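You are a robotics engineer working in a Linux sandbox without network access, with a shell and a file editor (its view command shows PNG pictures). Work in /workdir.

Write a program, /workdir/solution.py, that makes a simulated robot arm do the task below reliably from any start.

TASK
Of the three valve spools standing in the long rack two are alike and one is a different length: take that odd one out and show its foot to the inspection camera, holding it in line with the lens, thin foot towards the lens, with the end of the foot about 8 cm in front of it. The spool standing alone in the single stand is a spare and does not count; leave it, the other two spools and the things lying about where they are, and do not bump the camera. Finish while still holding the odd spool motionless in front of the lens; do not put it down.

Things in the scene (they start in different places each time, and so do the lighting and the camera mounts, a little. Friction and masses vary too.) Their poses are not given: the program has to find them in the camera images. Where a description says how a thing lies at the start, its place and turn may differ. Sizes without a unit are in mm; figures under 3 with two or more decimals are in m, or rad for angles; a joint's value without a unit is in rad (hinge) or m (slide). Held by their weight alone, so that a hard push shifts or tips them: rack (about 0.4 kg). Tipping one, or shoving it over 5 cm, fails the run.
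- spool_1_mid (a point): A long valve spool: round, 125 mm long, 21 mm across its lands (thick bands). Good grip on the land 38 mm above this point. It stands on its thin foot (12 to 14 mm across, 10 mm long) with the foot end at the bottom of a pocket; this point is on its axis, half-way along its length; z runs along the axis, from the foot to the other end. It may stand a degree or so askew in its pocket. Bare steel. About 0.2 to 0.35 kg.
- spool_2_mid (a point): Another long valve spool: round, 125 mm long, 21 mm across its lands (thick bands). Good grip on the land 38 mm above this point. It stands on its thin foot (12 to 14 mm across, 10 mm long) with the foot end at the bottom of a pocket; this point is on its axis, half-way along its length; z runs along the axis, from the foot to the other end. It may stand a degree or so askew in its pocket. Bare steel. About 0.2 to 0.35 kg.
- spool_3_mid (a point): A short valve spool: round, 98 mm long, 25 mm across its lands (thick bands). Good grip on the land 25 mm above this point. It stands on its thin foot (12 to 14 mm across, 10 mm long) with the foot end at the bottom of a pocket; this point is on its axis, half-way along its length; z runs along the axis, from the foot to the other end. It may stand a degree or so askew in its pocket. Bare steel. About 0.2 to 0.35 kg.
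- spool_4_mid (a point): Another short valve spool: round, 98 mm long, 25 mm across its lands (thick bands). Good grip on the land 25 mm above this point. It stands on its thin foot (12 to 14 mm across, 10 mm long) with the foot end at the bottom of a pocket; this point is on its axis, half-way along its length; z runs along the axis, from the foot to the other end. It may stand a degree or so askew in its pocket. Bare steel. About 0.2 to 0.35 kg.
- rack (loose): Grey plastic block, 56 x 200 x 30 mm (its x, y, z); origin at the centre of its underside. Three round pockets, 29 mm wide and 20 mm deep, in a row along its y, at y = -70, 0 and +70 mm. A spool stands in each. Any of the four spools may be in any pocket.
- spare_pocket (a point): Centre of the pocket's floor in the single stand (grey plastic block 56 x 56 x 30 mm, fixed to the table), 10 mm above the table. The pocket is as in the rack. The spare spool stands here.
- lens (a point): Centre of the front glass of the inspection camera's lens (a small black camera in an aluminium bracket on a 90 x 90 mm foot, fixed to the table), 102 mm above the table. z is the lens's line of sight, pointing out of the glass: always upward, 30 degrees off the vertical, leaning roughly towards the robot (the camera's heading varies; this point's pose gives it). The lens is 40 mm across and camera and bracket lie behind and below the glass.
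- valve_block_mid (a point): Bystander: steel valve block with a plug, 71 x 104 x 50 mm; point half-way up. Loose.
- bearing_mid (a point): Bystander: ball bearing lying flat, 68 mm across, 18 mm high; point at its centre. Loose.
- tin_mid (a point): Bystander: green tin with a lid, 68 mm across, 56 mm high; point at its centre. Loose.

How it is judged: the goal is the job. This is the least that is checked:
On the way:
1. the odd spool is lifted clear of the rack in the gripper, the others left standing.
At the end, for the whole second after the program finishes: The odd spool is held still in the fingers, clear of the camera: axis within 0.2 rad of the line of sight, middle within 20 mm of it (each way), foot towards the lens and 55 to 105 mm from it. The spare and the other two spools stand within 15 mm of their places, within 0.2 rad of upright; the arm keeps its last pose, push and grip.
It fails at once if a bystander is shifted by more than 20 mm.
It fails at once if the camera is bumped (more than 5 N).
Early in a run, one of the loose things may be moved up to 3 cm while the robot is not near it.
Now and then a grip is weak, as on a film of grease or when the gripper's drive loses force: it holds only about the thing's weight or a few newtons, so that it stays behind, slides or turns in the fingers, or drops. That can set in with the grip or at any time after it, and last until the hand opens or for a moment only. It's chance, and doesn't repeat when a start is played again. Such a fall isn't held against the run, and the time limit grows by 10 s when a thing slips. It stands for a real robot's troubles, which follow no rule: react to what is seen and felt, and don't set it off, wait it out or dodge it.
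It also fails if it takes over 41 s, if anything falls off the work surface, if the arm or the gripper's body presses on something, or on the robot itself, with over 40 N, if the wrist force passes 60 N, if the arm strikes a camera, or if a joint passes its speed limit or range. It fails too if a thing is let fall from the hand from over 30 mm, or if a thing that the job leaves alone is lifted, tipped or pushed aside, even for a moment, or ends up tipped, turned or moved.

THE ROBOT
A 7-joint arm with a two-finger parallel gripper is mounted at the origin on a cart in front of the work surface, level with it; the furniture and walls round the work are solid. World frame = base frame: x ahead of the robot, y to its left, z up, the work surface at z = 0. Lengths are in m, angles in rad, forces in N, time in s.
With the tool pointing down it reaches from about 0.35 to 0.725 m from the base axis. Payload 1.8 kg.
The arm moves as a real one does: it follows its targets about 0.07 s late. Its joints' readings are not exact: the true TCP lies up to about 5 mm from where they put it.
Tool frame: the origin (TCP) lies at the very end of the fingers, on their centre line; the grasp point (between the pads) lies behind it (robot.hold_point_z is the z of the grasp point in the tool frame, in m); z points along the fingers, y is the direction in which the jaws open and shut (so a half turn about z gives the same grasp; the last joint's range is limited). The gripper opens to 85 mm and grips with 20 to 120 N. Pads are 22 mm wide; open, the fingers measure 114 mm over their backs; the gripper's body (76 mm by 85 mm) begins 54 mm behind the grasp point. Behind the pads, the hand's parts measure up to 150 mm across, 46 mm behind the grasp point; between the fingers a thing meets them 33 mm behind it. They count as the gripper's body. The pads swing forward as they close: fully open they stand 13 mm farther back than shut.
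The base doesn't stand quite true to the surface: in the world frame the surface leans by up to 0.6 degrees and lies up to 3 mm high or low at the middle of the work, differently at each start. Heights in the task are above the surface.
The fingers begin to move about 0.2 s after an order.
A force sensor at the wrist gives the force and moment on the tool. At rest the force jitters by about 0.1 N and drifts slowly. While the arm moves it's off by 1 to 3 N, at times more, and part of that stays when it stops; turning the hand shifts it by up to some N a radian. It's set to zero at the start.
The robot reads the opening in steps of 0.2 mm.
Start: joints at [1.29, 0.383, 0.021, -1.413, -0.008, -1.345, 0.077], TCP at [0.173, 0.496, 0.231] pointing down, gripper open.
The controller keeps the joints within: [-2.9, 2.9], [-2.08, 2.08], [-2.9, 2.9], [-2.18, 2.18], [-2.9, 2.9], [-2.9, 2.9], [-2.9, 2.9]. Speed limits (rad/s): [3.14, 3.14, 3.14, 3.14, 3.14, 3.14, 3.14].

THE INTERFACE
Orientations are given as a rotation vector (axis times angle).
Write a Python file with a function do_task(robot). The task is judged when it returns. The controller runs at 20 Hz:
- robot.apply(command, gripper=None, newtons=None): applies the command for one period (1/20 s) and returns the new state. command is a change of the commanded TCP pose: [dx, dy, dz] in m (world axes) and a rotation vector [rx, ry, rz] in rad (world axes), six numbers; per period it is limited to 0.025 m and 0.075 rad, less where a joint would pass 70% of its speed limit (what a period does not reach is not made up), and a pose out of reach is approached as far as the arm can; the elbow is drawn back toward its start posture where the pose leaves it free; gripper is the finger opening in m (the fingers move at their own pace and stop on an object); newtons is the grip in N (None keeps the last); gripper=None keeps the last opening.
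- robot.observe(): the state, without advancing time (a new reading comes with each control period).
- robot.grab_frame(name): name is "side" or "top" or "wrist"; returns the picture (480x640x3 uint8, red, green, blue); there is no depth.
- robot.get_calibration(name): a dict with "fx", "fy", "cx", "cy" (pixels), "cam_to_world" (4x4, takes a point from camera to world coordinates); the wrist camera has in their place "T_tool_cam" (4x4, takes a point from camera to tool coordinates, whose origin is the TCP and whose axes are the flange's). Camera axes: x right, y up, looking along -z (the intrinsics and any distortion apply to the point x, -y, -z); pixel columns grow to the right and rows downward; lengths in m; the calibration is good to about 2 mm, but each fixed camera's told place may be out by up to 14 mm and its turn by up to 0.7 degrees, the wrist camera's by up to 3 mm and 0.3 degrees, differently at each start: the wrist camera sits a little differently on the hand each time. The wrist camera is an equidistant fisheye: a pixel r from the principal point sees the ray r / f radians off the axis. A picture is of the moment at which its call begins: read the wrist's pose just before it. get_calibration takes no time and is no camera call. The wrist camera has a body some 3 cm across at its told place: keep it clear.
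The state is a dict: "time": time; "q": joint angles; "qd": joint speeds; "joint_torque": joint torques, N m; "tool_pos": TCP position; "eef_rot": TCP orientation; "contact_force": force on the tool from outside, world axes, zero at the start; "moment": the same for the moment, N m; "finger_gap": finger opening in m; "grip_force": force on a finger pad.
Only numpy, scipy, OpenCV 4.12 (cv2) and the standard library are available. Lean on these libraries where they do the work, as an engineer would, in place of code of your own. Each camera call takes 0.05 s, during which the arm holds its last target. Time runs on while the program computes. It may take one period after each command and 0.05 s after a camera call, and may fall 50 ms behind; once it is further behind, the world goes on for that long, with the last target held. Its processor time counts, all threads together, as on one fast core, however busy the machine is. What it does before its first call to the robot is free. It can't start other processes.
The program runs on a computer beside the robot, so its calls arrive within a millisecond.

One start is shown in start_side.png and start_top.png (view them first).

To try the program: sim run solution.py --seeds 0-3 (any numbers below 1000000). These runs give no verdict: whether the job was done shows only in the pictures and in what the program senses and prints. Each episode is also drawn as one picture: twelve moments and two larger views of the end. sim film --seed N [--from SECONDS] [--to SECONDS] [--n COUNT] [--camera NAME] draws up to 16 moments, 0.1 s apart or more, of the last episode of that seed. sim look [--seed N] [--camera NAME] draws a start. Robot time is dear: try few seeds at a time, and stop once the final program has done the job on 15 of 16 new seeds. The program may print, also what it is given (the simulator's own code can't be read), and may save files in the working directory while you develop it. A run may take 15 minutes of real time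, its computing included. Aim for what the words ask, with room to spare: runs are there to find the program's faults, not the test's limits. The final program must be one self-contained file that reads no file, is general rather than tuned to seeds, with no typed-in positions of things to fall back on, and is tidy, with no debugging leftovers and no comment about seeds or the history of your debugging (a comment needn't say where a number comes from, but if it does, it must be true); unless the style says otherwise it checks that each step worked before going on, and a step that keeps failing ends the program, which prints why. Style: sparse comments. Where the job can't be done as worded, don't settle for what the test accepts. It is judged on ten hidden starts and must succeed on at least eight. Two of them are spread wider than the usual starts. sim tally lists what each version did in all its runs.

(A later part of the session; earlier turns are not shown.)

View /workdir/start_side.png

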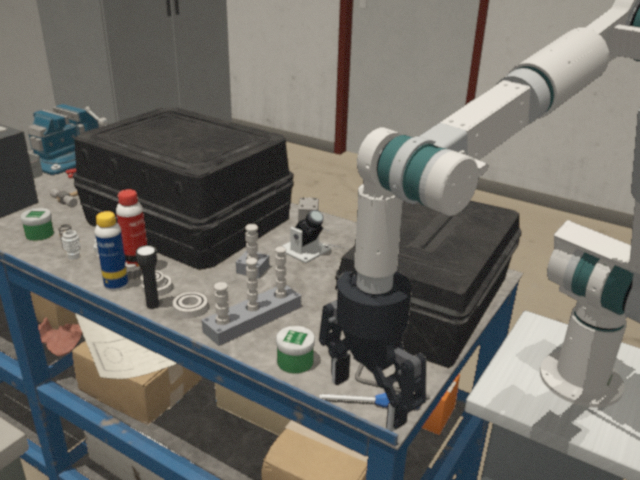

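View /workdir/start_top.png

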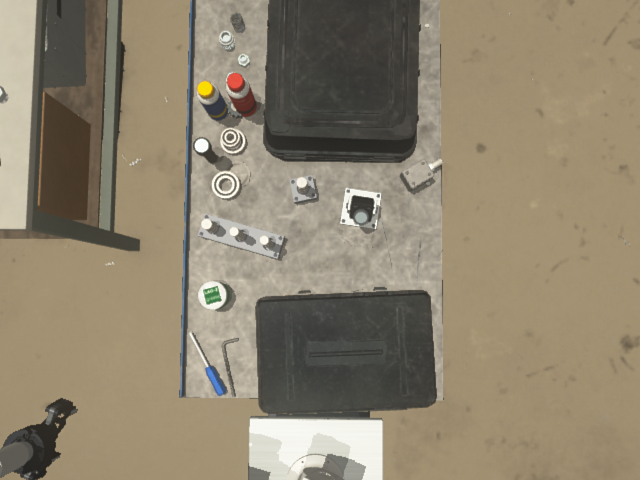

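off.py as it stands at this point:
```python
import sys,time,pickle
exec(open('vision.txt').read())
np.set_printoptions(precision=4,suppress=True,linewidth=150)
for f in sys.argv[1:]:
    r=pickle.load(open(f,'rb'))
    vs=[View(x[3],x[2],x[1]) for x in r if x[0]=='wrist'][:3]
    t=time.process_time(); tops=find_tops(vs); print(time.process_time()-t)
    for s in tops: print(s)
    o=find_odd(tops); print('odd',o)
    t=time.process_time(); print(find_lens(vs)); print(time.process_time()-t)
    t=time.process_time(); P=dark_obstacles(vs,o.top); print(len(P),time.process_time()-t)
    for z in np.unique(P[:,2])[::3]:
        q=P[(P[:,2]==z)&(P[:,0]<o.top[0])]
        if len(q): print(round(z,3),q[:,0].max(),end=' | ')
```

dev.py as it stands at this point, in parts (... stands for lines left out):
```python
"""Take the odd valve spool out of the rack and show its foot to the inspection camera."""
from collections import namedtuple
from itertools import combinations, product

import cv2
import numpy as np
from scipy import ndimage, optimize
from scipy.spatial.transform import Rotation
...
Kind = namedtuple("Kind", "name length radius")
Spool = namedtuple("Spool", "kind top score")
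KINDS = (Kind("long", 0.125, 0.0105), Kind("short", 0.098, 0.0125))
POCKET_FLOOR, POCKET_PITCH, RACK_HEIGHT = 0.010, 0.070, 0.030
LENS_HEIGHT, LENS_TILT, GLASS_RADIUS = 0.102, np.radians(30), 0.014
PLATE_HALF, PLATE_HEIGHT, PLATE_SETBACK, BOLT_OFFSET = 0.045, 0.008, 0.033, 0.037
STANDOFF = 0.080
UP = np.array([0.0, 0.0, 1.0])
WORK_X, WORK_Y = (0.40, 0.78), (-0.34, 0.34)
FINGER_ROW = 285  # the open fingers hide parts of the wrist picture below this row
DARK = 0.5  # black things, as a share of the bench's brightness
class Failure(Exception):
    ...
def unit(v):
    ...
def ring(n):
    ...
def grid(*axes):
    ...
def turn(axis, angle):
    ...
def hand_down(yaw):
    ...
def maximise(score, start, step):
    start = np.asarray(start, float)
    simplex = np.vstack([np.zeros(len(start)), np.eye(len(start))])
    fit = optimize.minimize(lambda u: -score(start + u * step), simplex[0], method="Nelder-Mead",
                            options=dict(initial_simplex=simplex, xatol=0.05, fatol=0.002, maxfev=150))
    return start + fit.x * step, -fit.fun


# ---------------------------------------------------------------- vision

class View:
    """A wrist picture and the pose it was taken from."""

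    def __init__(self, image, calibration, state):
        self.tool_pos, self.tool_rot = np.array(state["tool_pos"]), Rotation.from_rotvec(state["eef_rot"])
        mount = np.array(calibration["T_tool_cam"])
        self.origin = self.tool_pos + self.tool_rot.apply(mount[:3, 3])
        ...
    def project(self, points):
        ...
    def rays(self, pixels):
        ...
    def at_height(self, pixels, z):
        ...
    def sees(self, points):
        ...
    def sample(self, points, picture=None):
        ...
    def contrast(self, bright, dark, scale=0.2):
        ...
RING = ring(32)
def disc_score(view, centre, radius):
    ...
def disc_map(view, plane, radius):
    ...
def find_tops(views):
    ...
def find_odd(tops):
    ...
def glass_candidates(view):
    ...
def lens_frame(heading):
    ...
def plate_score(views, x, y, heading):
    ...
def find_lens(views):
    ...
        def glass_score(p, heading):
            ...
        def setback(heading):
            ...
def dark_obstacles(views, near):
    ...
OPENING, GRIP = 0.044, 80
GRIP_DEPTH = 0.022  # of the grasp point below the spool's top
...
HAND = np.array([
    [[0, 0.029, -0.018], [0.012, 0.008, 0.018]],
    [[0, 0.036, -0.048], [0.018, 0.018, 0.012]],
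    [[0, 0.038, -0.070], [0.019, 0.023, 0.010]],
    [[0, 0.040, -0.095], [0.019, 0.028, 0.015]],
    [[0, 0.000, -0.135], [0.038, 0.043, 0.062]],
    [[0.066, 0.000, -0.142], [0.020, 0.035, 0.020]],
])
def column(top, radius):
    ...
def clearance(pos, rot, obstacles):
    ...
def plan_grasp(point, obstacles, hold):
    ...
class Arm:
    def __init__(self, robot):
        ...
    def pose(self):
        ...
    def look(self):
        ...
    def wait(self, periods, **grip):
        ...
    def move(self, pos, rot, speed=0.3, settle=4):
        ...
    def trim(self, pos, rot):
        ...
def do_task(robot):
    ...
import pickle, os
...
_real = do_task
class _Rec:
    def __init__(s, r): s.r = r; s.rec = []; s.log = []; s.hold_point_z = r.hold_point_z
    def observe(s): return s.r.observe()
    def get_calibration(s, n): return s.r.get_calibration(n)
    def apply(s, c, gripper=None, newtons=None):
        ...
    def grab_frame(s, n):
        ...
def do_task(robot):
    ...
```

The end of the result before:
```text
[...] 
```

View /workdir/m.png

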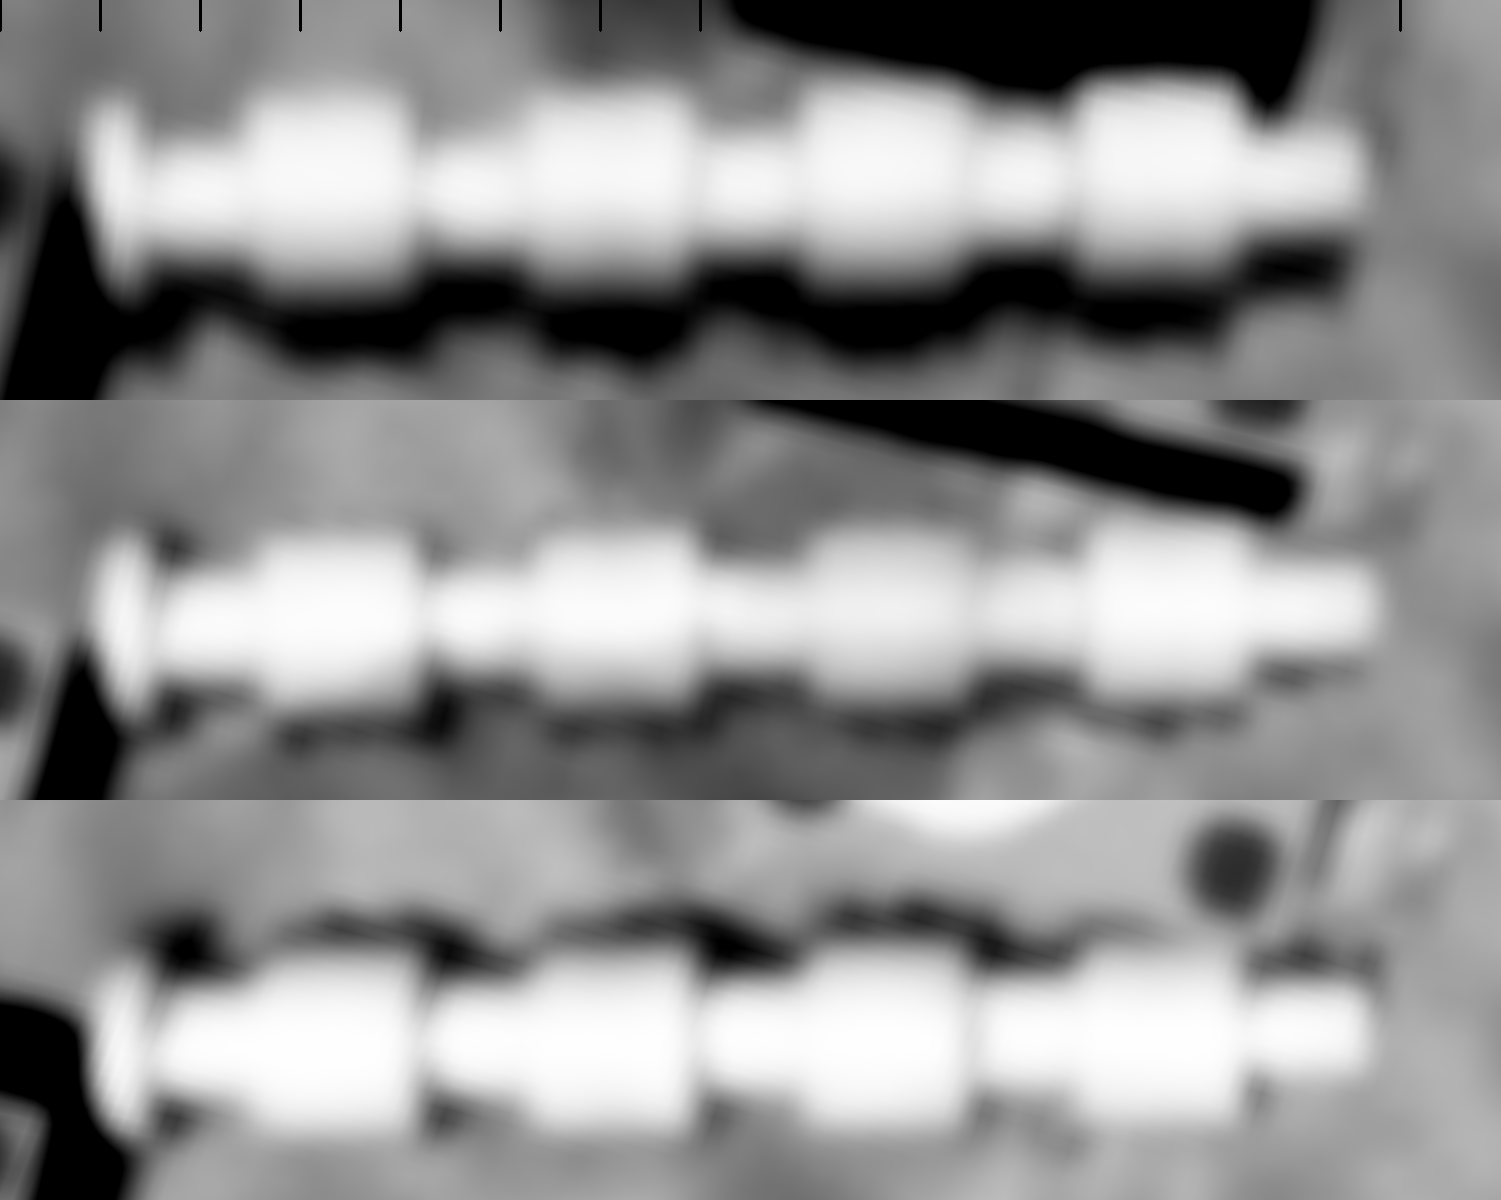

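```bash
cd /workdir; cat > solution.py <<'E'
"""Take the odd valve spool out of the rack and show its foot to the inspection camera."""
from collections import namedtuple
from itertools import combinations, product

import cv2
import numpy as np
from scipy import ndimage, optimize
from scipy.spatial.transform import Rotation

cv2.setNumThreads(1)

Kind = namedtuple("Kind", "name length radius core lands")  # lands: where each begins, from the head end
Spool = namedtuple("Spool", "kind head axis score")  # head: centre of the thick end; axis: from foot to head
Lens = namedtuple("Lens", "glass sight")
Grasp = namedtuple("Grasp", "pos rot room")

KINDS = (Kind("long", 0.125, 0.0105, 0.006, (0.016, 0.0435, 0.071, 0.0985)),
         Kind("short", 0.098, 0.0125, 0.007, (0.016, 0.0435, 0.071)))
HEAD, LAND, GROOVE = 0.005, 0.0165, 0.011
POCKET_FLOOR, POCKET_PITCH, RACK_HEIGHT, RACK_HALF_WIDTH = 0.010, 0.070, 0.030, 0.028
LENS_HEIGHT, LENS_TILT, GLASS_RADIUS = 0.102, np.radians(30), 0.014
PLATE_HALF, PLATE_HEIGHT, PLATE_SETBACK, BOLT_OFFSET = 0.045, 0.008, 0.034, 0.037
STANDOFF = 0.080

X, Y, UP = np.eye(3)
WORK_X, WORK_Y = (0.36, 0.78), (-0.34, 0.34)
SURVEYS = ([(0.50, 0.17), (0.54, 0.0), (0.50, -0.17), (0.42, -0.03)],
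           [(0.44, -0.14), (0.56, -0.11), (0.56, 0.11), (0.44, 0.14)])
SURVEY_HEIGHT, CLEAR_HEIGHT = 0.30, 0.20
FINGER_ROW = 278  # the open fingers hide parts of the wrist picture below this row
GRIP, GRIP_DEPTH, JAW_PLAY, PAD_HALF = 80, 0.020, 0.009, 0.011
ATTEMPTS = 5


class Failure(Exception):
    """The job cannot go on."""


class Retry(Exception):
    """A step went wrong in a way that a fresh look and a fresh grip may mend."""


def unit(v):
    return v / np.maximum(np.linalg.norm(v, axis=-1, keepdims=True), 1e-12)


def ring(n):
    a = np.arange(n) * 2 * np.pi / n
    return np.c_[np.cos(a), np.sin(a), np.zeros(n)]


def grid(*axes):
    return np.stack(np.meshgrid(*axes, indexing="ij"), -1)


def span(half, step):
    n = round(half / step)
    return np.arange(-n, n + 1) * step


def turn(axis, angle):
    return Rotation.from_euler(axis, angle)


def swing(source, target):
    return Rotation.align_vectors([target], [source])[0]


def bearing(v):
    return np.arctan2(v[1], v[0])


def direction(heading, pitch=0.0):
    return np.stack(np.broadcast_arrays(np.cos(heading) * np.cos(pitch), np.sin(heading) * np.cos(pitch),
                                        np.sin(pitch)), -1)


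def hand_down(yaw):
    return turn("z", yaw) * turn("x", np.pi)


def foot_of(spool):
    return spool.head - spool.kind.length * spool.axis


def to_world(spool, pos, rot):
    return spool._replace(head=pos + rot.apply(spool.head), axis=rot.apply(spool.axis))


def to_tool(spool, pos, rot):
    return spool._replace(head=rot.inv().apply(spool.head - pos), axis=rot.inv().apply(spool.axis))


def maximise(score, start, step):
    start, step = np.asarray(start, float), np.asarray(step)
    simplex = np.vstack([np.zeros(len(start)), np.eye(len(start))])
    fit = optimize.minimize(lambda u: -score(start + u * step), simplex[0], method="Nelder-Mead",
                            options=dict(initial_simplex=simplex, xatol=0.1, fatol=0.003, maxfev=40 * len(start)))
    return start + fit.x * step, -fit.fun


def search(score, candidates, step, keep=3):
    """Polish the best few of many candidates; score takes one or an array of them."""
    candidates = candidates.reshape(-1, candidates.shape[-1])
    scores = np.concatenate([score(part) for part in np.array_split(candidates, len(candidates) // 400 + 1)])
    fits = []
    for _ in range(keep):
        best = candidates[scores.argmax()]
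        fits.append(maximise(score, best, step))
        scores[(abs(candidates - best) < 3 * np.asarray(step)).all(1)] = -np.inf
    return max(fits, key=lambda fit: fit[1])


# ---------------------------------------------------------------- vision

class View:
    """A wrist picture and the pose it was taken from."""

    def __init__(self, image, calibration, state):
        self.pos, self.rot = np.array(state["tool_pos"]), Rotation.from_rotvec(state["eef_rot"])
        mount = np.array(calibration["T_tool_cam"])
        self.origin = self.pos + self.rot.apply(mount[:3, 3])
        self.axes = self.rot.as_matrix() @ mount[:3, :3] * [1, -1, -1]
        self.focal = np.array([calibration["fx"], calibration["fy"]])
        self.centre = np.array([calibration["cx"], calibration["cy"]])
        self.grey = cv2.GaussianBlur(cv2.cvtColor(image, cv2.COLOR_RGB2GRAY).astype(np.float32), (0, 0), 0.6)
        self.log = np.log(self.grey + 40)
        self.bench = np.percentile(self.grey[:FINGER_ROW:4, ::4], 75)

    def project(self, points):
        p = (points - self.origin) @ self.axes
        r = np.maximum(np.hypot(p[..., :1], p[..., 1:2]), 1e-9)
        return self.centre + self.focal * p[..., :2] * (np.arctan2(r, p[..., 2:]) / r)

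    def sees(self, points, margin=3):
        u = self.project(points)
        return (u > margin).all(-1) & (u < [self.grey.shape[1] - 1 - margin, FINGER_ROW - margin]).all(-1)

    def sample(self, points, picture=None):
        u = self.project(points).astype(np.float32)
        values = cv2.remap(self.log if picture is None else picture, u.reshape(-1, u.shape[-2], 2), None,
                           cv2.INTER_LINEAR, borderMode=cv2.BORDER_REPLICATE)
        return values.reshape(u.shape[:-1])

    def contrast(self, bright, dark, scale=0.15):
        """From -1 to 1 for each pair of points: how clearly the first is the brighter."""
        return np.tanh((self.sample(bright) - self.sample(dark)) / scale)


def spool_frame(view, head, axis):
    """Head and axis shaped for broadcasting, the directions towards and across the camera, and the obliquity."""
    head, axis = (v[..., None, :] for v in np.broadcast_arrays(head, axis))
    offset = view.origin - head
    along = (offset * axis).sum(-1, keepdims=True)
    towards = unit(offset - along * axis)
    obliquity = (offset * towards).sum(-1) / np.maximum(along[..., 0], 1e-6)
    return head, axis, towards, np.cross(axis, towards), obliquity


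def end_on_score(view, kind, head, axis):
    """Fit of a spool seen from its head end, where each shoulder is lighter than the land below it."""
    head, axis, towards, across, obliquity = spool_frame(view, head, axis)
    arc = np.linspace(-1.15, 1.15, 7)
    angle = np.r_[np.linspace(1.9, 2 * np.pi - 1.9, 7), np.tile(arc, len(kind.lands) + 1)][:, None]
    depth = np.repeat([0, 0, *kind.lands], 7)[:, None]
    outward = np.cos(angle) * towards + np.sin(angle) * across
    edge = head - depth * axis + (kind.radius - 0.0004) * outward
    fit = view.contrast(edge - 0.001 * outward, edge + 0.001 * outward)
    # The far rim of the head may lie against something lighter or darker.
    rim = abs(fit[..., :7]).mean(-1) + 1.5 * fit[..., 7:14].mean(-1)
    weight = 3 * np.clip(obliquity[..., 0] / 0.15 - 0.7, 0, 1)
    return (rim + weight * fit[..., 14:].mean(-1)) / (2.5 + weight)


def side_outline(kind):
    """Pairs of points (along, across), the first on a spool seen from the side and the second beside it."""
    notch = (kind.radius + kind.core) / 2
    pairs = [[(HEAD / 2, notch), (HEAD + 0.003, notch)], [(HEAD / 2, notch), (-0.003, notch)],
             [(HEAD / 2, 0.003), (-0.003, 0.003)], [(kind.length - 0.002, 0.002), (kind.length + 0.003, 0.002)]]
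    for start in kind.lands:
        pairs += [[(start + 0.002, notch), (start - 0.002, notch)],
                  [(start + LAND - 0.002, notch), (start + LAND + 0.002, notch)],
                  [(start + LAND / 2, kind.radius - 0.003), (start + LAND / 2, kind.radius + 0.0015)],
                  [(start + LAND + GROOVE / 2, kind.core - 0.0025), (start + LAND + GROOVE / 2, notch)]]
    pairs = np.array(pairs)
    return np.vstack([pairs, pairs * [1, -1]]).transpose(1, 0, 2)


def side_on_score(view, kind, head, axis):
    head, axis, _, across, _ = spool_frame(view, head, axis)
    on, off = (head - p[:, :1] * axis + p[:, 1:] * across for p in side_outline(kind))
    return view.contrast(on, off, 0.1).mean(-1)


def glass_score(view, centre, sight):
    rim = swing(UP, sight).apply(ring(24))
    centre = centre[..., None, :]
    return view.contrast(centre + rim * (GLASS_RADIUS - 0.0013), centre + rim * (GLASS_RADIUS + 0.0013), 0.35).mean(-1)


def plate_score(view, x, y, heading):
    sides = ring(4)[:, None]
    along = np.roll(sides, 1, 0) * np.linspace(-0.042, 0.042, 12)[:, None]
    bolts = (sides + np.roll(sides, 1, 0)) * BOLT_OFFSET
    bright = np.vstack([*(along + sides * (PLATE_HALF - 0.0015)), *(bolts + ring(8) * 0.0055)])
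    dark = np.vstack([*(along + sides * (PLATE_HALF + 0.0015)), *(bolts + ring(8) * 0.002)])
    return view.contrast(*(turn("z", heading).apply(p) + [x, y, PLATE_HEIGHT] for p in (bright, dark))).mean()


def level_plane(height, cell):
    return grid(np.arange(*WORK_X, cell), np.arange(*WORK_Y, cell), [height])[:, :, 0]


def peaks(votes, window, count):
    cells = np.argwhere((votes == ndimage.maximum_filter(votes, window)) & (votes > 0))
    return [tuple(c) for c in cells[np.argsort(-votes[tuple(cells.T)])[:count]]]


def find_discs(views, height, radius, count):
    """Likely centres of light discs at a height, each with the views that show it."""
    cell = 0.0015
    plane = level_plane(height, cell)
    offset = grid(*[span(radius + 3 * cell, cell)] * 2)
    weight = np.exp(-0.5 * ((np.linalg.norm(offset, axis=-1) - radius) / 0.001) ** 2)
    kernel = -unit(offset) * (weight / weight.sum())[..., None]
    seen = np.array([v.sees(plane, 10) for v in views])
    votes = 0
    for view, visible in zip(views, seen):
        slope = np.gradient(view.sample(plane))
        size = np.hypot(*slope) + 0.04
        match = sum(cv2.filter2D(slope[i] / size, -1, kernel[..., i]) for i in range(2))
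        votes = votes + visible * np.maximum(cv2.dilate(match, np.ones((3, 3))), 0)
    votes = cv2.GaussianBlur(votes / np.maximum(seen.sum(0), 2), (0, 0), 1) * (seen.sum(0) > 1)
    return [(plane[c], [v for v, s in zip(views, seen) if s[c]]) for c in peaks(votes, 11, count)]


def find_standing(views):
    """Upright spools; the height of the head, its width and the lands tell the kind."""
    found = []
    for kind in KINDS:
        height = POCKET_FLOOR + kind.length
        for start, usable in find_discs(views, height, kind.radius - 0.0004, 7):
            head, score = maximise(lambda p: np.mean([end_on_score(v, kind, p, UP) for v in usable]), start, 0.002)
            if score > 0.4 and abs(head[2] - height) < 0.011:
                found.append(Spool(kind, head, UP, score))
    spools = []
    for spool in sorted(found, key=lambda s: -s.score):
        if all(np.linalg.norm((spool.head - s.head)[:2]) > 0.03 for s in spools):
            spools.append(spool)
    return spools


def find_row(spools):
    """The three spools of the rack, in their order along it, or None."""
    rows = []
    for trio, k in product(combinations(spools, 3), range(3)):
        row = trio[k:] + trio[:k]
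        a, b, c = (s.head[:2] for s in row)
        even = np.linalg.norm(a + c - 2 * b) < 0.022 and abs(np.linalg.norm(a - c) - 2 * POCKET_PITCH) < 0.014
        if even and len({s.kind for s in row}) == 2:
            rows.append(row)
    return max(rows, key=lambda r: sum(s.score for s in r), default=None)


def find_lens(views):
    """The centre of the glass and its line of sight, whose heading is that of the square foot, or None."""
    def sight(heading):
        return direction(heading + np.pi, np.pi / 2 - LENS_TILT)

    def plate_at(glass, heading):
        return np.r_[(glass + PLATE_SETBACK * direction(heading))[:2], heading]

    found = []
    for start, usable in find_discs(views, LENS_HEIGHT, GLASS_RADIUS - 0.001, 7):
        def glass_fit(point, heading):
            return maximise(lambda p: np.mean([glass_score(v, p, sight(heading)) for v in usable]), point, 0.002)

        def plate_fit(plate):
            return np.mean([plate_score(v, *plate) for v in usable])

        glass, score = glass_fit(start, bearing(start))
        if score < 0.3 or abs(glass[2] - LENS_HEIGHT) > 0.014:
            continue
        starts = sorted((plate_at(glass, bearing(glass) + h) for h in span(1.1, 0.05)), key=plate_fit)
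        plate, fit = max((maximise(plate_fit, s, [0.002, 0.002, 0.04]) for s in starts[-2:]), key=lambda f: f[1])
        glass, score = glass_fit(glass, plate[2])
        if fit > 0.3 and np.linalg.norm(plate - plate_at(glass, plate[2])) < 0.008:
            found.append((score + fit, Lens(glass, sight(plate[2]))))
    return max(found, key=lambda f: f[0])[1] if found else None


def fit_lying(views, kind, middle, heading):
    """A lying spool near a guess: which way round it lies is left open, and so is a shift by one land."""
    def pose(p):
        axis = direction(p[..., 3], p[..., 4])
        return p[..., :3] + axis * kind.length / 2, axis

    def score(p):
        return np.mean([side_on_score(v, kind, *pose(p)) for v in views], 0)

    moves = grid(span(0.036, 0.002), span(0.004, 0.002), span(0.06, 0.06)).reshape(-1, 3)
    centres = middle + moves[:, :1] * direction(heading) + moves[:, 1:2] * direction(heading + np.pi / 2)
    fits = [search(score, np.c_[centres, h + moves[:, 2], 0 * moves[:, 2]], [0.002, 0.002, 0.003, 0.03, 0.03], 2)
            for h in (heading, heading + np.pi)]
    best, fit = max(fits, key=lambda f: f[1])
    return Spool(kind, *pose(best), fit)


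def find_lying(views, kind):
    cell = 0.002
    plane = level_plane(kind.radius, cell)
    seen = np.array([v.sees(plane) for v in views])
    pictures = np.array([v.sample(plane) for v in views])
    detail = np.tanh([(p - cv2.GaussianBlur(p, (0, 0), 3)) / 0.08 for p in pictures])
    picture = ((detail * seen).sum(0) / np.maximum(seen.sum(0), 1)).astype(np.float32)
    headings = np.arange(0, np.pi, 0.06)
    n = int(kind.length / 2 / cell) + 6
    votes = []
    for heading in headings:
        axes = np.array([-direction(heading), direction(heading + np.pi / 2)])[:, :2]
        kernel = np.zeros((2 * n + 1, 2 * n + 1), np.float32)
        for sign, points in zip((1, -1), side_outline(kind)):
            np.add.at(kernel, tuple(np.round((points - [kind.length / 2, 0]) @ axes / cell).astype(int).T + n), sign)
        votes.append(cv2.filter2D(picture, -1, kernel))
    votes = np.array(votes)
    found = []
    for c in peaks(votes.max(0), 31, 3):
        usable = [v for v in views if v.sees(plane[c], 25)]
        if len(usable) > 1:
            found.append(fit_lying(usable, kind, plane[c], headings[votes[:, c[0], c[1]].argmax()]))
    return max((s for s in found if s.score > 0.3), key=lambda s: s.score, default=None)


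def dark_obstacles(views):
    """Surface points of the black things: the space that no view sees through."""
    cells = grid(np.arange(0.33, 0.86, 0.006), np.arange(*WORK_Y, 0.006), np.arange(0.01, CLEAR_HEIGHT, 0.02))
    seen, free = np.zeros((2, *cells.shape[:3]), bool)
    for view in views:
        black = cv2.morphologyEx((view.grey < 0.5 * view.bench).astype(np.uint8), cv2.MORPH_CLOSE, np.ones((9, 9)))
        visible = view.sees(cells)
        seen |= visible
        free |= visible & (view.sample(cells, black) == 0)
    solid = np.logical_and.accumulate(~free, axis=2) & seen.any(2, keepdims=True)
    solid = ndimage.binary_opening(solid, np.ones((3, 3, 1)))
    return cells[solid & ~ndimage.binary_erosion(solid)]


def refit_standing(view, spool, reach):
    def score(p):
        return end_on_score(view, spool.kind, spool.head + p @ [X, Y], UP)

    shift, fit = search(score, grid(*[span(reach, 0.0015)] * 2), [0.001, 0.001])
    return spool._replace(head=spool.head + shift @ [X, Y], score=fit)


def refit_held(view, held):
    """The held spool in the tool frame, and whether it has moved: it can only slide and turn between the pads."""
    model = end_on_score if abs(held.axis[2]) > 0.85 else side_on_score
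    pivot = held.head - held.axis * (held.head @ held.axis)

    def pose(p):
        tilt = np.arctan2(held.axis[0], held.axis[2]) + p[..., 2]
        axis = np.stack([np.sin(tilt), 0 * tilt + held.axis[1], np.cos(tilt)], -1)
        return pivot + axis * (held.head @ held.axis - p[..., :1]) + np.cross(Y, axis) * p[..., 1:2], axis

    def score(p):
        head, axis = pose(p)
        matrix = view.rot.as_matrix().T
        return model(view, held.kind, view.pos + head @ matrix, axis @ matrix) - 4 * abs(p[..., 1])

    step = [0.002, 0.001, 0.02]
    unmoved = score(grid([0.0], span(0.0005, 0.0005), [0.0])).max()
    moves = grid(np.arange(-0.006, 0.04, 0.002), span(0.006, 0.002), span(0.6, 0.03))
    best, fit = max(search(score, moves, step), maximise(score, np.zeros(3), step), key=lambda f: f[1])
    if unmoved > 0.75 * fit:
        return held._replace(score=unmoved), False
    return Spool(held.kind, *pose(best), fit), True


# ---------------------------------------------------------------- planning

SHOULDER, UPPER_ARM, FOREARM, WRIST_TO_TCP = 0.2136, 0.4412, 0.3666, 0.309


def opening_for(kind):
    return 2 * (kind.radius + JAW_PLAY)


def hand_boxes(opening):
    """The y > 0 half of the hand in the tool frame, as centres and half sizes."""
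    jaw = opening / 2
    return np.array([[[0, jaw + 0.007, -0.018], [0.012, 0.008, 0.018]],
                     [[0, jaw + 0.014, -0.048], [0.018, 0.018, 0.012]],
                     [[0, 0.038, -0.070], [0.019, 0.023, 0.010]],
                     [[0, 0.040, -0.095], [0.019, 0.028, 0.015]],
                     [[0, 0, -0.135], [0.038, 0.043, 0.062]],
                     [[0, 0, -0.270], [0.050, 0.050, 0.080]],
                     [[0.066, 0, -0.142], [0.020, 0.035, 0.020]]]).transpose(1, 0, 2)


def clearance(pos, rot, opening, obstacles):
    centres, halves = hand_boxes(opening)
    local = rot.inv().apply(obstacles - pos)
    local[:, 1] = abs(local[:, 1])
    local = local[(local[:, 1] < 0.1) & (abs(local[:, 0]) < 0.12) & (local[:, 2] < 0.03)]
    gap = abs(local[:, None] - centres) - halves
    return (np.linalg.norm(np.maximum(gap, 0), axis=-1) + np.minimum(gap.max(-1), 0)).min(initial=0.03)


def lowest_point(pos, rot, opening):
    centres, halves = hand_boxes(opening)
    up = rot.as_matrix()[2]
    return pos[2] + (centres[:, [0, 2]] @ up[[0, 2]] - centres[:, 1] * abs(up[1]) - halves @ abs(up)).min()


def joint_margin(pos, rot):
    """Roughly how far, in rad, elbow and wrist are from their limits and from being stretched out."""
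    wrist = pos - WRIST_TO_TCP * rot.apply(UP) - SHOULDER * UP
    distance = np.linalg.norm(wrist, axis=-1)
    elbow = np.arccos(np.clip((distance ** 2 - UPPER_ARM ** 2 - FOREARM ** 2) / (2 * UPPER_ARM * FOREARM), -1, 1))
    pitch = np.arccos(wrist[..., 2] / distance) + np.arctan2(UPPER_ARM * np.sin(elbow),
                                                             FOREARM + UPPER_ARM * np.cos(elbow))
    forearm = Rotation.from_euler("ZY", np.stack([np.arctan2(wrist[..., 1], wrist[..., 0]), pitch], -1))
    roll, bend, spin = (forearm.inv() * rot * turn("z", np.pi)).as_euler("ZYZ").T
    return np.min([2.18 - elbow, elbow - 0.35, bend - 0.25, 2.3 - bend, 2.0 - abs(roll), 2.75 - abs(spin)])


def path_margin(start, end):
    share = np.linspace(0, 1, 12)[:, None]
    spin = (end[1] * start[1].inv()).as_rotvec()
    return joint_margin(start[0] + share * (end[0] - start[0]), Rotation.from_rotvec(share * spin) * start[1])


def plan_showing(held, lens, start_rot):
    """Cost and hand pose for showing the spool. Its weight should bear on a pad, not twist it between them."""
    aligned = swing(held.axis, lens.sight)
    twist = unit(np.cross(lens.sight, UP))
    options = []
    for roll in np.radians(np.arange(0, 360, 15)):
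        rot = Rotation.from_rotvec(roll * lens.sight) * aligned
        pos = lens.glass + STANDOFF * lens.sight - rot.apply(foot_of(held))
        if lowest_point(pos, rot, 2 * held.kind.radius) > CLEAR_HEIGHT - 0.01:
            cost = (30 * max(0.08 - joint_margin(pos, rot), 0) + 0.5 * abs(rot.apply(Y) @ twist)
                    + 0.15 * (rot * start_rot.inv()).magnitude())
            options.append((cost, pos, rot))
    return min(options, key=lambda o: o[0], default=(np.inf, None, None))


def standing_grasps(spool, hold):
    point = spool.head - GRIP_DEPTH * UP
    for yaw, lean in product(np.radians(span(90, 10)), np.radians([0, 10, 20])):
        rot = hand_down(bearing(point) + yaw) * turn("y", -lean)
        yield 0.2 * abs(yaw) + 1.5 * lean, point - rot.apply(hold), rot


def lying_grasps(spool):
    """Across a land, the hand leaning towards the head, with the pads' lower corner just off the bench."""
    depth = spool.kind.radius - 0.003
    level = direction(bearing(spool.axis))
    for start, lean, side in product(spool.kind.lands[:-1], np.radians([1, 15, 30, 45]), (1, -1)):
        rot = swing(level, spool.axis) * hand_down(bearing(-side * level)) * turn("y", side * lean)
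        contact = (min(depth / np.tan(lean), 2 * PAD_HALF) - depth * np.tan(lean)) / 2
        corner = spool.head - (start + LAND / 2 - contact) * spool.axis - depth * UP
        cost = 10 * abs(start + LAND / 2 - spool.kind.length / 2) + abs(lean - 0.55) + 0.3 * (side < 0)
        yield cost, corner + rot.apply(side * PAD_HALF * X), rot


def choose_grasp(spool, candidates, obstacles, lens):
    obstacles = obstacles[np.linalg.norm((obstacles - spool.head)[:, :2], axis=1) < 0.3]
    options = []
    for cost, pos, rot in candidates:
        if joint_margin(pos, rot) > 0:
            room = clearance(pos, rot, opening_for(spool.kind), obstacles)
            options.append((cost + 120 * max(0.018 - room, 0), Grasp(pos, rot, room)))
    options = sorted((o for o in options if o[1].room > -0.002), key=lambda o: o[0])[:14]
    totals = [cost + plan_showing(to_tool(spool, g.pos, g.rot), lens, g.rot)[0] for cost, g in options]
    if not np.isfinite(totals).any():
        raise Failure("no grasp of the odd spool has room for the hand")
    return options[np.argmin(totals)][1]


def block(centre, heading, half_x, half_y, height):
    points = grid(span(half_x, 0.007), span(half_y, 0.007), np.arange(height, 0, -0.014)).reshape(-1, 3)
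    return turn("z", heading).apply(points) + centre * [1, 1, 0]


def known_obstacles(lens, spools):
    heading = bearing(-lens.sight)
    plate = lens.glass + PLATE_SETBACK * direction(heading)
    parts = [block(plate, heading, PLATE_HALF, PLATE_HALF, PLATE_HEIGHT),
             block(plate - 0.012 * direction(heading), heading, 0.042, 0.042, LENS_HEIGHT + 0.01)]
    for spool in spools:
        depths = np.arange(0, spool.kind.length, 0.008)[:, None, None]
        parts.append((spool.head - depths * UP + ring(8) * spool.kind.radius).reshape(-1, 3))
    return np.vstack(parts)


def stand_obstacles(row, spools):
    along = bearing(row[2].head - row[0].head)
    parts = [block(row[1].head, along, 0.1, RACK_HALF_WIDTH, RACK_HEIGHT)]
    for spool in spools:
        if np.linalg.norm(spool.head - row[1].head) > 0.1:
            parts += [block(spool.head, h, RACK_HALF_WIDTH, RACK_HALF_WIDTH, RACK_HEIGHT) for h in (0, np.pi / 4)]
    return np.vstack(parts)


# ---------------------------------------------------------------- motion

class Arm:
    """Keeps account of the commanded pose, since the robot takes only changes of it."""

    def __init__(self, robot):
        self.robot = robot
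        self.calibration = robot.get_calibration("wrist")
        self.pos, self.rot = self.pose()

    def pose(self):
        state = self.robot.observe()
        return np.array(state["tool_pos"]), Rotation.from_rotvec(state["eef_rot"])

    def force(self):
        return np.array(self.robot.observe()["contact_force"])

    def look(self):
        state = self.robot.observe()
        return View(self.robot.grab_frame("wrist"), self.calibration, state)

    def wait(self, periods, **grip):
        for _ in range(periods):
            self.robot.apply(np.zeros(6), **grip)

    def move(self, pos, rot, speed=0.35, spin=1.3, stop=None):
        """A smooth straight move; False if stop() ended it early."""
        change = np.r_[pos - self.pos, (rot * self.rot.inv()).as_rotvec()]
        distance, angle = np.linalg.norm(change[:3]), np.linalg.norm(change[3:])
        seconds = max(1.5 * distance / speed, 1.5 * angle / spin, np.sqrt(1.5 * distance / speed), 0.25)
        u = np.linspace(0, 1, int(np.ceil(seconds * 20)) + 1)
        for share in np.diff(u * u * (3 - 2 * u)):
            self.robot.apply(change * share)
            self.pos = self.pos + change[:3] * share
            self.rot = Rotation.from_rotvec(change[3:] * share) * self.rot
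            if stop and stop():
                return False
        return True

    def travel(self, pos, rot, **options):
        """A move that goes round by the middle of the wrist's range if the short way would pass its end."""
        if (rot * self.rot.inv()).magnitude() > 1 and path_margin((self.pos, self.rot), (pos, rot)) < 0:
            middle = np.r_[(self.pos + pos)[:2] / 2, max(self.pos[2], pos[2])]
            if not self.move(middle, hand_down(bearing(middle)), **options):
                return False
        return self.move(pos, rot, **options)

    def rest(self):
        """Wait until the arm stands still, and take where it stands as its commanded pose if the two disagree."""
        trail = []
        while len(trail) < 6 or (np.ptp(trail[-5:], axis=0).max() > 0.0007 and len(trail) < 24):
            self.wait(1)
            trail.append(self.pose()[0])
        pos, rot = self.pose()
        agree = np.linalg.norm(pos - self.pos) < 0.0018 and (rot * self.rot.inv()).magnitude() < 0.012
        if not agree:
            self.pos, self.rot = pos, rot
        return agree

    def settle(self):
        pos, rot = self.pos, self.rot
        if not self.rest():
            self.move(pos, rot, 0.1)
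            self.wait(4)

    def descend(self, pos, speed, limit):
        """Go to pos unless the hand meets something on the way; False if it did."""
        before = self.force()
        arrived = self.move(pos, self.rot, speed, stop=lambda: np.linalg.norm(self.force() - before) > limit)
        if not arrived:
            self.move(self.pose()[0] + 0.001 * UP, self.rot)
        return arrived

    def rise(self, height, **options):
        return self.pos[2] >= height or self.move(np.r_[self.pos[:2], height], self.rot, **options)

    def close(self):
        gaps = []
        while len(gaps) < 8 or (np.ptp(gaps[-4:]) > 0.0003 and len(gaps) < 30):
            self.wait(1, gripper=0.0, newtons=GRIP)
            gaps.append(self.robot.observe()["finger_gap"])

    def holds(self, kind):
        return -0.006 < self.robot.observe()["finger_gap"] - 2 * kind.radius < 0.002

    def grips_firmly(self):
        return self.robot.observe()["grip_force"] > 0.4 * GRIP


# ---------------------------------------------------------------- the job

class Job:
    def __init__(self, robot):
        self.arm = Arm(robot)
        self.hold = robot.hold_point_z * UP
        self.lens = self.row = self.odd = self.held = self.pocket = None
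        self.handled = False
        self.surveys = 0

    def say(self, text):
        print(f"{self.arm.robot.observe()['time']:5.1f} s  {text}")

    def survey(self):
        """Look over the bench; returns the odd spool, standing or lying, and the things to keep clear of."""
        arm = self.arm
        arm.rise(SURVEY_HEIGHT - 0.04)
        stations = SURVEYS[self.surveys % 2]
        self.surveys += 1
        if np.linalg.norm(arm.pos[:2] - stations[-1]) < np.linalg.norm(arm.pos[:2] - stations[0]):
            stations = stations[::-1]
        views = []
        for station in stations:
            arm.travel(np.r_[station, SURVEY_HEIGHT], hand_down(0), speed=0.45)
            arm.wait(4)
            views.append(arm.look())
        self.lens = self.lens or find_lens(views)
        if self.lens is None:
            raise Retry("the inspection camera was not found")
        spools = [s for s in find_standing(views) if np.linalg.norm(s.head - self.lens.glass) > 0.04]
        row = find_row(spools)
        if row:
            self.row = row
            spool = self.odd = next(s for s in row if sum(t.kind == s.kind for t in row) == 1)
        elif not self.handled:
            raise Retry("no row of three spools with an odd one was found")
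        else:
            spool = find_lying(views, self.odd.kind)
            if spool is None:
                raise Retry("the fallen spool was not found")
        obstacles = np.vstack([dark_obstacles(views), stand_obstacles(self.row, spools),
                               known_obstacles(self.lens, [s for s in spools if s is not spool])])
        arm.rest()
        return spool, obstacles, views

    def pick(self, spool, obstacles, views):
        arm = self.arm
        standing = spool.axis[2] > 0.9
        candidates = standing_grasps(spool, self.hold) if standing else lying_grasps(spool)
        grasp = choose_grasp(spool, candidates, obstacles, self.lens)
        self.say(f"the odd spool is a {spool.kind.name} one, {'standing' if standing else 'lying'} at "
                 f"{spool.head.round(3)}; {grasp.room * 1000:.0f} mm of room for the hand")
        arm.wait(1, gripper=opening_for(spool.kind))
        arm.travel(np.r_[grasp.pos[:2], CLEAR_HEIGHT + 0.03], grasp.rot)
        if not arm.descend(np.r_[grasp.pos[:2], 0.16 if standing else 0.07], 0.2, 15):
            raise Retry("the hand met something above the spool")
        arm.settle()
        seen = self.look_closely(spool, standing)
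        spool_in_hand = to_tool(spool, grasp.pos, grasp.rot)
        rot = swing(spool.axis, seen.axis) * grasp.rot
        pos = seen.head - rot.apply(spool_in_hand.head)
        arm.move(np.r_[pos[:2], arm.pos[2]], rot, 0.1)
        if not arm.descend(pos, 0.11 if standing else 0.05, 9) and arm.pos[2] > pos[2] + 0.006:
            raise Retry("the hand met something on its way down")
        arm.settle()
        arm.close()
        self.handled = True
        if not arm.holds(spool.kind):
            raise Retry("the fingers did not close on the spool")
        view = arm.look()
        if standing:
            seen = refit_standing(view, seen, 0.006)
        self.held = to_tool(seen, view.pos, view.rot)
        self.pocket = (view.pos, view.rot, self.held) if standing else None

    def look_closely(self, spool, standing):
        view = self.arm.look()
        if standing:
            seen = refit_standing(view, spool, 0.036)
        else:
            def pose(p):
                axis = turn("z", p[2]).apply(spool.axis)
                return spool.head + p[:2] @ [X, Y] + (axis - spool.axis) * spool.kind.length / 2, axis

            side = direction(bearing(spool.axis) + np.pi / 2)[:2]
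            fits = [maximise(lambda p: side_on_score(view, spool.kind, *pose(p)), np.r_[d * side, 0],
                             [0.002, 0.002, 0.03]) for d in span(0.008, 0.004)]
            best, score = max(fits, key=lambda f: f[1])
            seen = Spool(spool.kind, *pose(best), score)
        print("   close", seen.head - spool.head, seen.score)  #DBG
        if seen.score < (0.4 if standing else 0.2) or np.linalg.norm(seen.head - spool.head) > 0.012:
            raise Retry("the spool is not where it was first seen")
        return seen

    def lost(self):
        return not self.arm.holds(self.held.kind)

    def slipped(self):
        """Measure the spool in the hand again; True if it has moved there."""
        self.arm.wait(3)
        view = self.arm.look()
        if self.lost():
            raise Retry("the spool slipped out of the fingers")
        held, moved = refit_held(view, self.held)
        print("   held", held.head, held.axis, held.score, moved, self.arm.robot.observe()["grip_force"])  #DBG
        if moved:
            self.say(f"the foot has slipped {np.linalg.norm(foot_of(held) - foot_of(self.held)) * 1000:.0f} mm")
        self.held = held
        return moved

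    def carry_height(self):
        return CLEAR_HEIGHT + np.linalg.norm(foot_of(self.held))

    def lift(self):
        arm = self.arm
        arm.rise(arm.pos[2] + 0.014, speed=0.08)
        if self.slipped() or not arm.grips_firmly():
            raise Retry("the spool did not come up with the hand")
        arm.rise(self.carry_height(), speed=0.25, stop=self.lost)
        if (self.slipped() or not arm.grips_firmly()) and self.pocket:
            self.put_back("the grip is weak")

    def put_back(self, why):
        """Stand the spool in its pocket again, for a fresh grip."""
        arm = self.arm
        pos, rot, first = self.pocket
        home = foot_of(to_world(first, pos, rot))
        rot = rot * swing(self.held.axis, first.axis)
        pos = home - rot.apply(foot_of(self.held))
        if np.linalg.norm((pos - arm.pos)[:2]) > 0.02:
            arm.rise(self.carry_height(), speed=0.15, stop=self.lost)
            arm.travel(np.r_[pos[:2], arm.pos[2]], rot, speed=0.25, stop=self.lost)
        if not self.lost() and arm.move(pos + 0.045 * UP, rot, 0.2, stop=self.lost):
            self.slipped()
            rot = self.pocket[1] * swing(self.held.axis, first.axis)
            pos = home - rot.apply(foot_of(self.held))
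            arm.move(np.r_[pos[:2], arm.pos[2]], rot, 0.1)
            arm.settle()
            if not arm.descend(pos, 0.05, 7) and arm.pos[2] > pos[2] + 0.015:
                raise Failure(f"{why}, and the spool would not go back into its pocket")
        raise Retry(why)

    def sight_lens(self):
        """Correct the lens's place across its line of sight, from a picture that also shows the spool."""
        view = self.arm.look()
        plane = swing(UP, self.lens.sight).apply([X, Y])
        shift, score = search(lambda p: glass_score(view, self.lens.glass + p @ plane, self.lens.sight),
                              grid(*[span(0.012, 0.0015)] * 2), [0.001, 0.001], 1)
        print("   lens", shift, score)  #DBG
        if score > 0.45:
            self.lens = self.lens._replace(glass=self.lens.glass + shift @ plane)

    def misalignment(self):
        spool = to_world(self.held, *self.arm.pose())
        middle = spool.head - spool.axis * spool.kind.length / 2 - self.lens.glass
        return (np.linalg.norm(np.cross(middle, self.lens.sight)), swing(spool.axis, self.lens.sight).magnitude(),
                (foot_of(spool) - self.lens.glass) @ self.lens.sight)

    def show(self):
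        arm = self.arm
        _, pos, rot = plan_showing(self.held, self.lens, arm.rot)
        if pos is None:
            raise Failure("the spool cannot be shown the way it sits in the hand")
        arm.travel(pos + 0.03 * UP, rot, speed=0.28, spin=1.1, stop=self.lost)
        slips = int(self.slipped())
        for _ in range(5):
            rot = swing(arm.rot.apply(self.held.axis), self.lens.sight) * arm.rot
            arm.move(self.lens.glass + STANDOFF * self.lens.sight - rot.apply(foot_of(self.held)), rot, 0.08, 0.6,
                     stop=self.lost)
            arm.rest()
            self.sight_lens()
            moved = self.slipped()
            slips += moved
            aside, angle, distance = self.misalignment()
            if self.pocket and (slips > 2 or self.held.head @ self.held.axis < 0.008):
                self.put_back("the spool keeps slipping")
            if not moved and aside < 0.005 and angle < 0.05 and abs(distance - STANDOFF) < 0.006:
                if not (slips or not arm.grips_firmly()) or not (self.slipped() or self.slipped()):
                    self.say(f"showing the foot {distance * 1000:.0f} mm from the lens, {aside * 1000:.1f} mm "
                             f"and {angle:.3f} rad off its line of sight")
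                    return
        raise Failure("the spool could not be brought to rest in line with the lens")

    def let_go(self):
        if self.odd:
            self.arm.wait(9, gripper=opening_for(self.odd.kind))
        self.held = None

    def run(self):
        self.arm.move(self.arm.pos + [0.06, -0.04, 0.07], turn("z", -0.3) * self.arm.rot, 0.45)
        for _ in range(ATTEMPTS):
            try:
                self.pick(*self.survey())
                self.lift()
                return self.show()
            except Retry as trouble:
                self.say(trouble)
                self.let_go()
        raise Failure(f"still no success after {ATTEMPTS} attempts")


def do_task(robot):
    job = Job(robot)
    try:
        job.run()
    except Failure as failure:
        job.say(f"stopped: {failure}")
E
cat > off.py <<'E'
import sys,time,pickle
from solution import *
np.set_printoptions(precision=4,suppress=True,linewidth=170)
L=lambda k:[View(x[3],x[2],x[1]) for x in pickle.load(open(f'd/r{k}.pk','rb')) if x[0]=='wrist']
def T(f,*a):
    t=time.process_time(); r=f(*a); print(f'[{f.__name__} {time.process_time()-t:.2f}]',end=' '); return r
if __name__=='__main__':
  for k in sys.argv[1:]:
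    print('=====',k); al=L(k); vs=al[:4]
    lens=T(find_lens,vs); print(lens)
    sp=T(find_standing,vs); print()
    for s in sp: print(s.kind.name,s.head,round(s.score,2),[round(float(end_on_score(v,s.kind,s.head,UP)),2) for v in vs if v.sees(s.head,10)])
    row=find_row(sp); odd=next(s for s in row if sum(t.kind == s.kind for t in row) == 1)
    ob=np.vstack([T(dark_obstacles,vs),stand_obstacles(row,sp),known_obstacles(lens,[s for s in sp if s is not odd])])
    g=T(choose_grasp,odd,standing_grasps(odd,-.0187*UP),ob,lens); print(len(ob),g.room,(g.rot*turn('x',np.pi)).as_euler('ZYX',degrees=True))
    if len(al)>11:
        s=T(refit_standing,al[5],odd,.036); print(s.head-odd.head,s.score)
        s2=refit_standing(al[7],s,.006); print(s2.head-s.head,s2.score)
        h=to_tool(s2,al[7].pos,al[7].rot); print(h.head,h.axis)
        for v in al[7:12]:
            r,m=T(refit_held,v,h); print(r.head,r.axis,r.score,m,end='  |  ')
            h2=h._replace(head=h.head+[0,0,-.005]); r,m=refit_held(v,h2);print(r.head,r.axis,round(r.score,2),m)
    if len(al)>15:
        print(T(find_lying,al[12:16],odd.kind))
E
OPENBLAS_NUM_THREADS=1 python3 off.py 0 1 6470 81880 39433 52602
```

```text
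===== 0
[find_lens 0.50] Lens(glass=array([0.6087, 0.0654, 0.102 ]), sight=array([-0.4995,  0.022 ,  0.866 ]))
[find_standing 0.44] 
short [ 0.5076 -0.001   0.1086] 0.7 [0.59, 0.77, 0.68, 0.77]
long [ 0.5074 -0.1402  0.1369] 0.63 [0.45, 0.61, 0.77, 0.71]
short [ 0.5074 -0.0707  0.1092] 0.61 [0.63, 0.56, 0.64, 0.61]
[dark_obstacles 0.06] [choose_grasp 0.06] 5788 0.020727331446228462 [-15.4477   0.      -0.    ]
===== 1
[find_lens 0.45] Lens(glass=array([ 0.509 , -0.1566,  0.1021]), sight=array([-0.4832,  0.1283,  0.866 ]))
[find_standing 0.43] 
short [0.6574 0.029  0.107 ] 0.77 [0.83, 0.71]
short [0.5093 0.1681 0.1057] 0.69 [0.86, 0.62, 0.6]
long [0.496  0.0991 0.1345] 0.65 [0.7, 0.54, 0.64, 0.74]
long [0.5227 0.2369 0.1332] 0.61 [0.53, 0.68]
short [ 0.5096 -0.1557  0.1091] 0.57 [0.29, 0.43, 0.83, 0.72]
[dark_obstacles 0.05] [choose_grasp 0.05] 7214 0.018278482154900664 [58.2632  0.     -0.    ]
===== 6470
[find_lens 0.49] Lens(glass=array([ 0.5093, -0.1565,  0.1017]), sight=array([-0.4833,  0.128 ,  0.866 ]))
[find_standing 0.42] 
short [0.6575 0.0296 0.1081] 0.77 [0.86, 0.71, 0.73]
short [0.5092 0.1683 0.1073] 0.7 [0.79, 0.69, 0.65, 0.66]
long [0.5228 0.2373 0.1344] 0.68 [0.62, 0.72, 0.7]
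long [0.496  0.0992 0.1351] 0.66 [0.7, 0.71, 0.66, 0.59]
short [ 0.5098 -0.1553  0.1083] 0.49 [0.33, 0.38, 0.82, 0.42]
[dark_obstacles 0.05] [choose_grasp 0.06] 8830 0.018670678402080993 [58.2858  0.      0.    ]
[refit_standing 0.02] [ 0.0017 -0.0027  0.    ] 0.9035716490312056
[-0.0006  0.0002  0.    ] 0.9046571254730225
[-0.0025  0.     -0.0408] [-0.0003  0.0002 -1.    ]
[refit_held 0.07] [-0.0025  0.     -0.0408] [-0.0003  0.0002 -1.    ] 0.9046571254730225 False  |  [-0.0007  0.     -0.0435] [ 0.0149  0.0002 -0.9999] 0.92 True
[refit_held 0.06] [-0.0025  0.     -0.0408] [-0.0003  0.0002 -1.    ] 0.9281051334901289 False  |  [-0.0023  0.     -0.0402] [ 0.002   0.0002 -1.    ] 0.93 True
[refit_held 0.07] [-0.0025  0.     -0.0408] [-0.0003  0.0002 -1.    ] 0.9189188764745538 False  |  [-0.0025  0.     -0.0402] [-0.0031  0.0002 -1.    ] 0.93 True
[refit_held 0.06] [-0.0025  0.     -0.0408] [-0.0003  0.0002 -1.    ] 0.8160386911739003 False  |  [-0.0018  0.     -0.0413] [ 0.0021  0.0002 -1.    ] 0.82 True
[refit_held 0.06] [-0.0025  0.     -0.0408] [-0.0003  0.0002 -1.    ] 0.8384853452335704 False  |  [-0.0019  0.     -0.0413] [-0.0039  0.0002 -1.    ] 0.85 True
===== 81880
[find_lens 0.35] Lens(glass=array([0.4841, 0.2024, 0.1019]), sight=array([-0.4902,  0.0986,  0.866 ]))
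[find_standing 0.46] 
short [0.7059 0.0088 0.108 ] 0.44 [0.43]
long [ 0.5207 -0.1783  0.1331] 0.44 [0.41, 0.42, 0.49]
long [ 0.5323 -0.1085  0.1338] 0.43 [0.46, 0.39, 0.44, 0.43]
short [0.4844 0.2013 0.1063] 0.43 [0.63, 0.42, 0.31, 0.34]
Traceback (most recent call last):
  File "/workdir/off.py", line 13, in <module>
    row=find_row(sp); odd=next(s for s in row if sum(t.kind == s.kind for t in row) == 1)
                                          ^^^
TypeError: 'NoneType' object is not iterable
```

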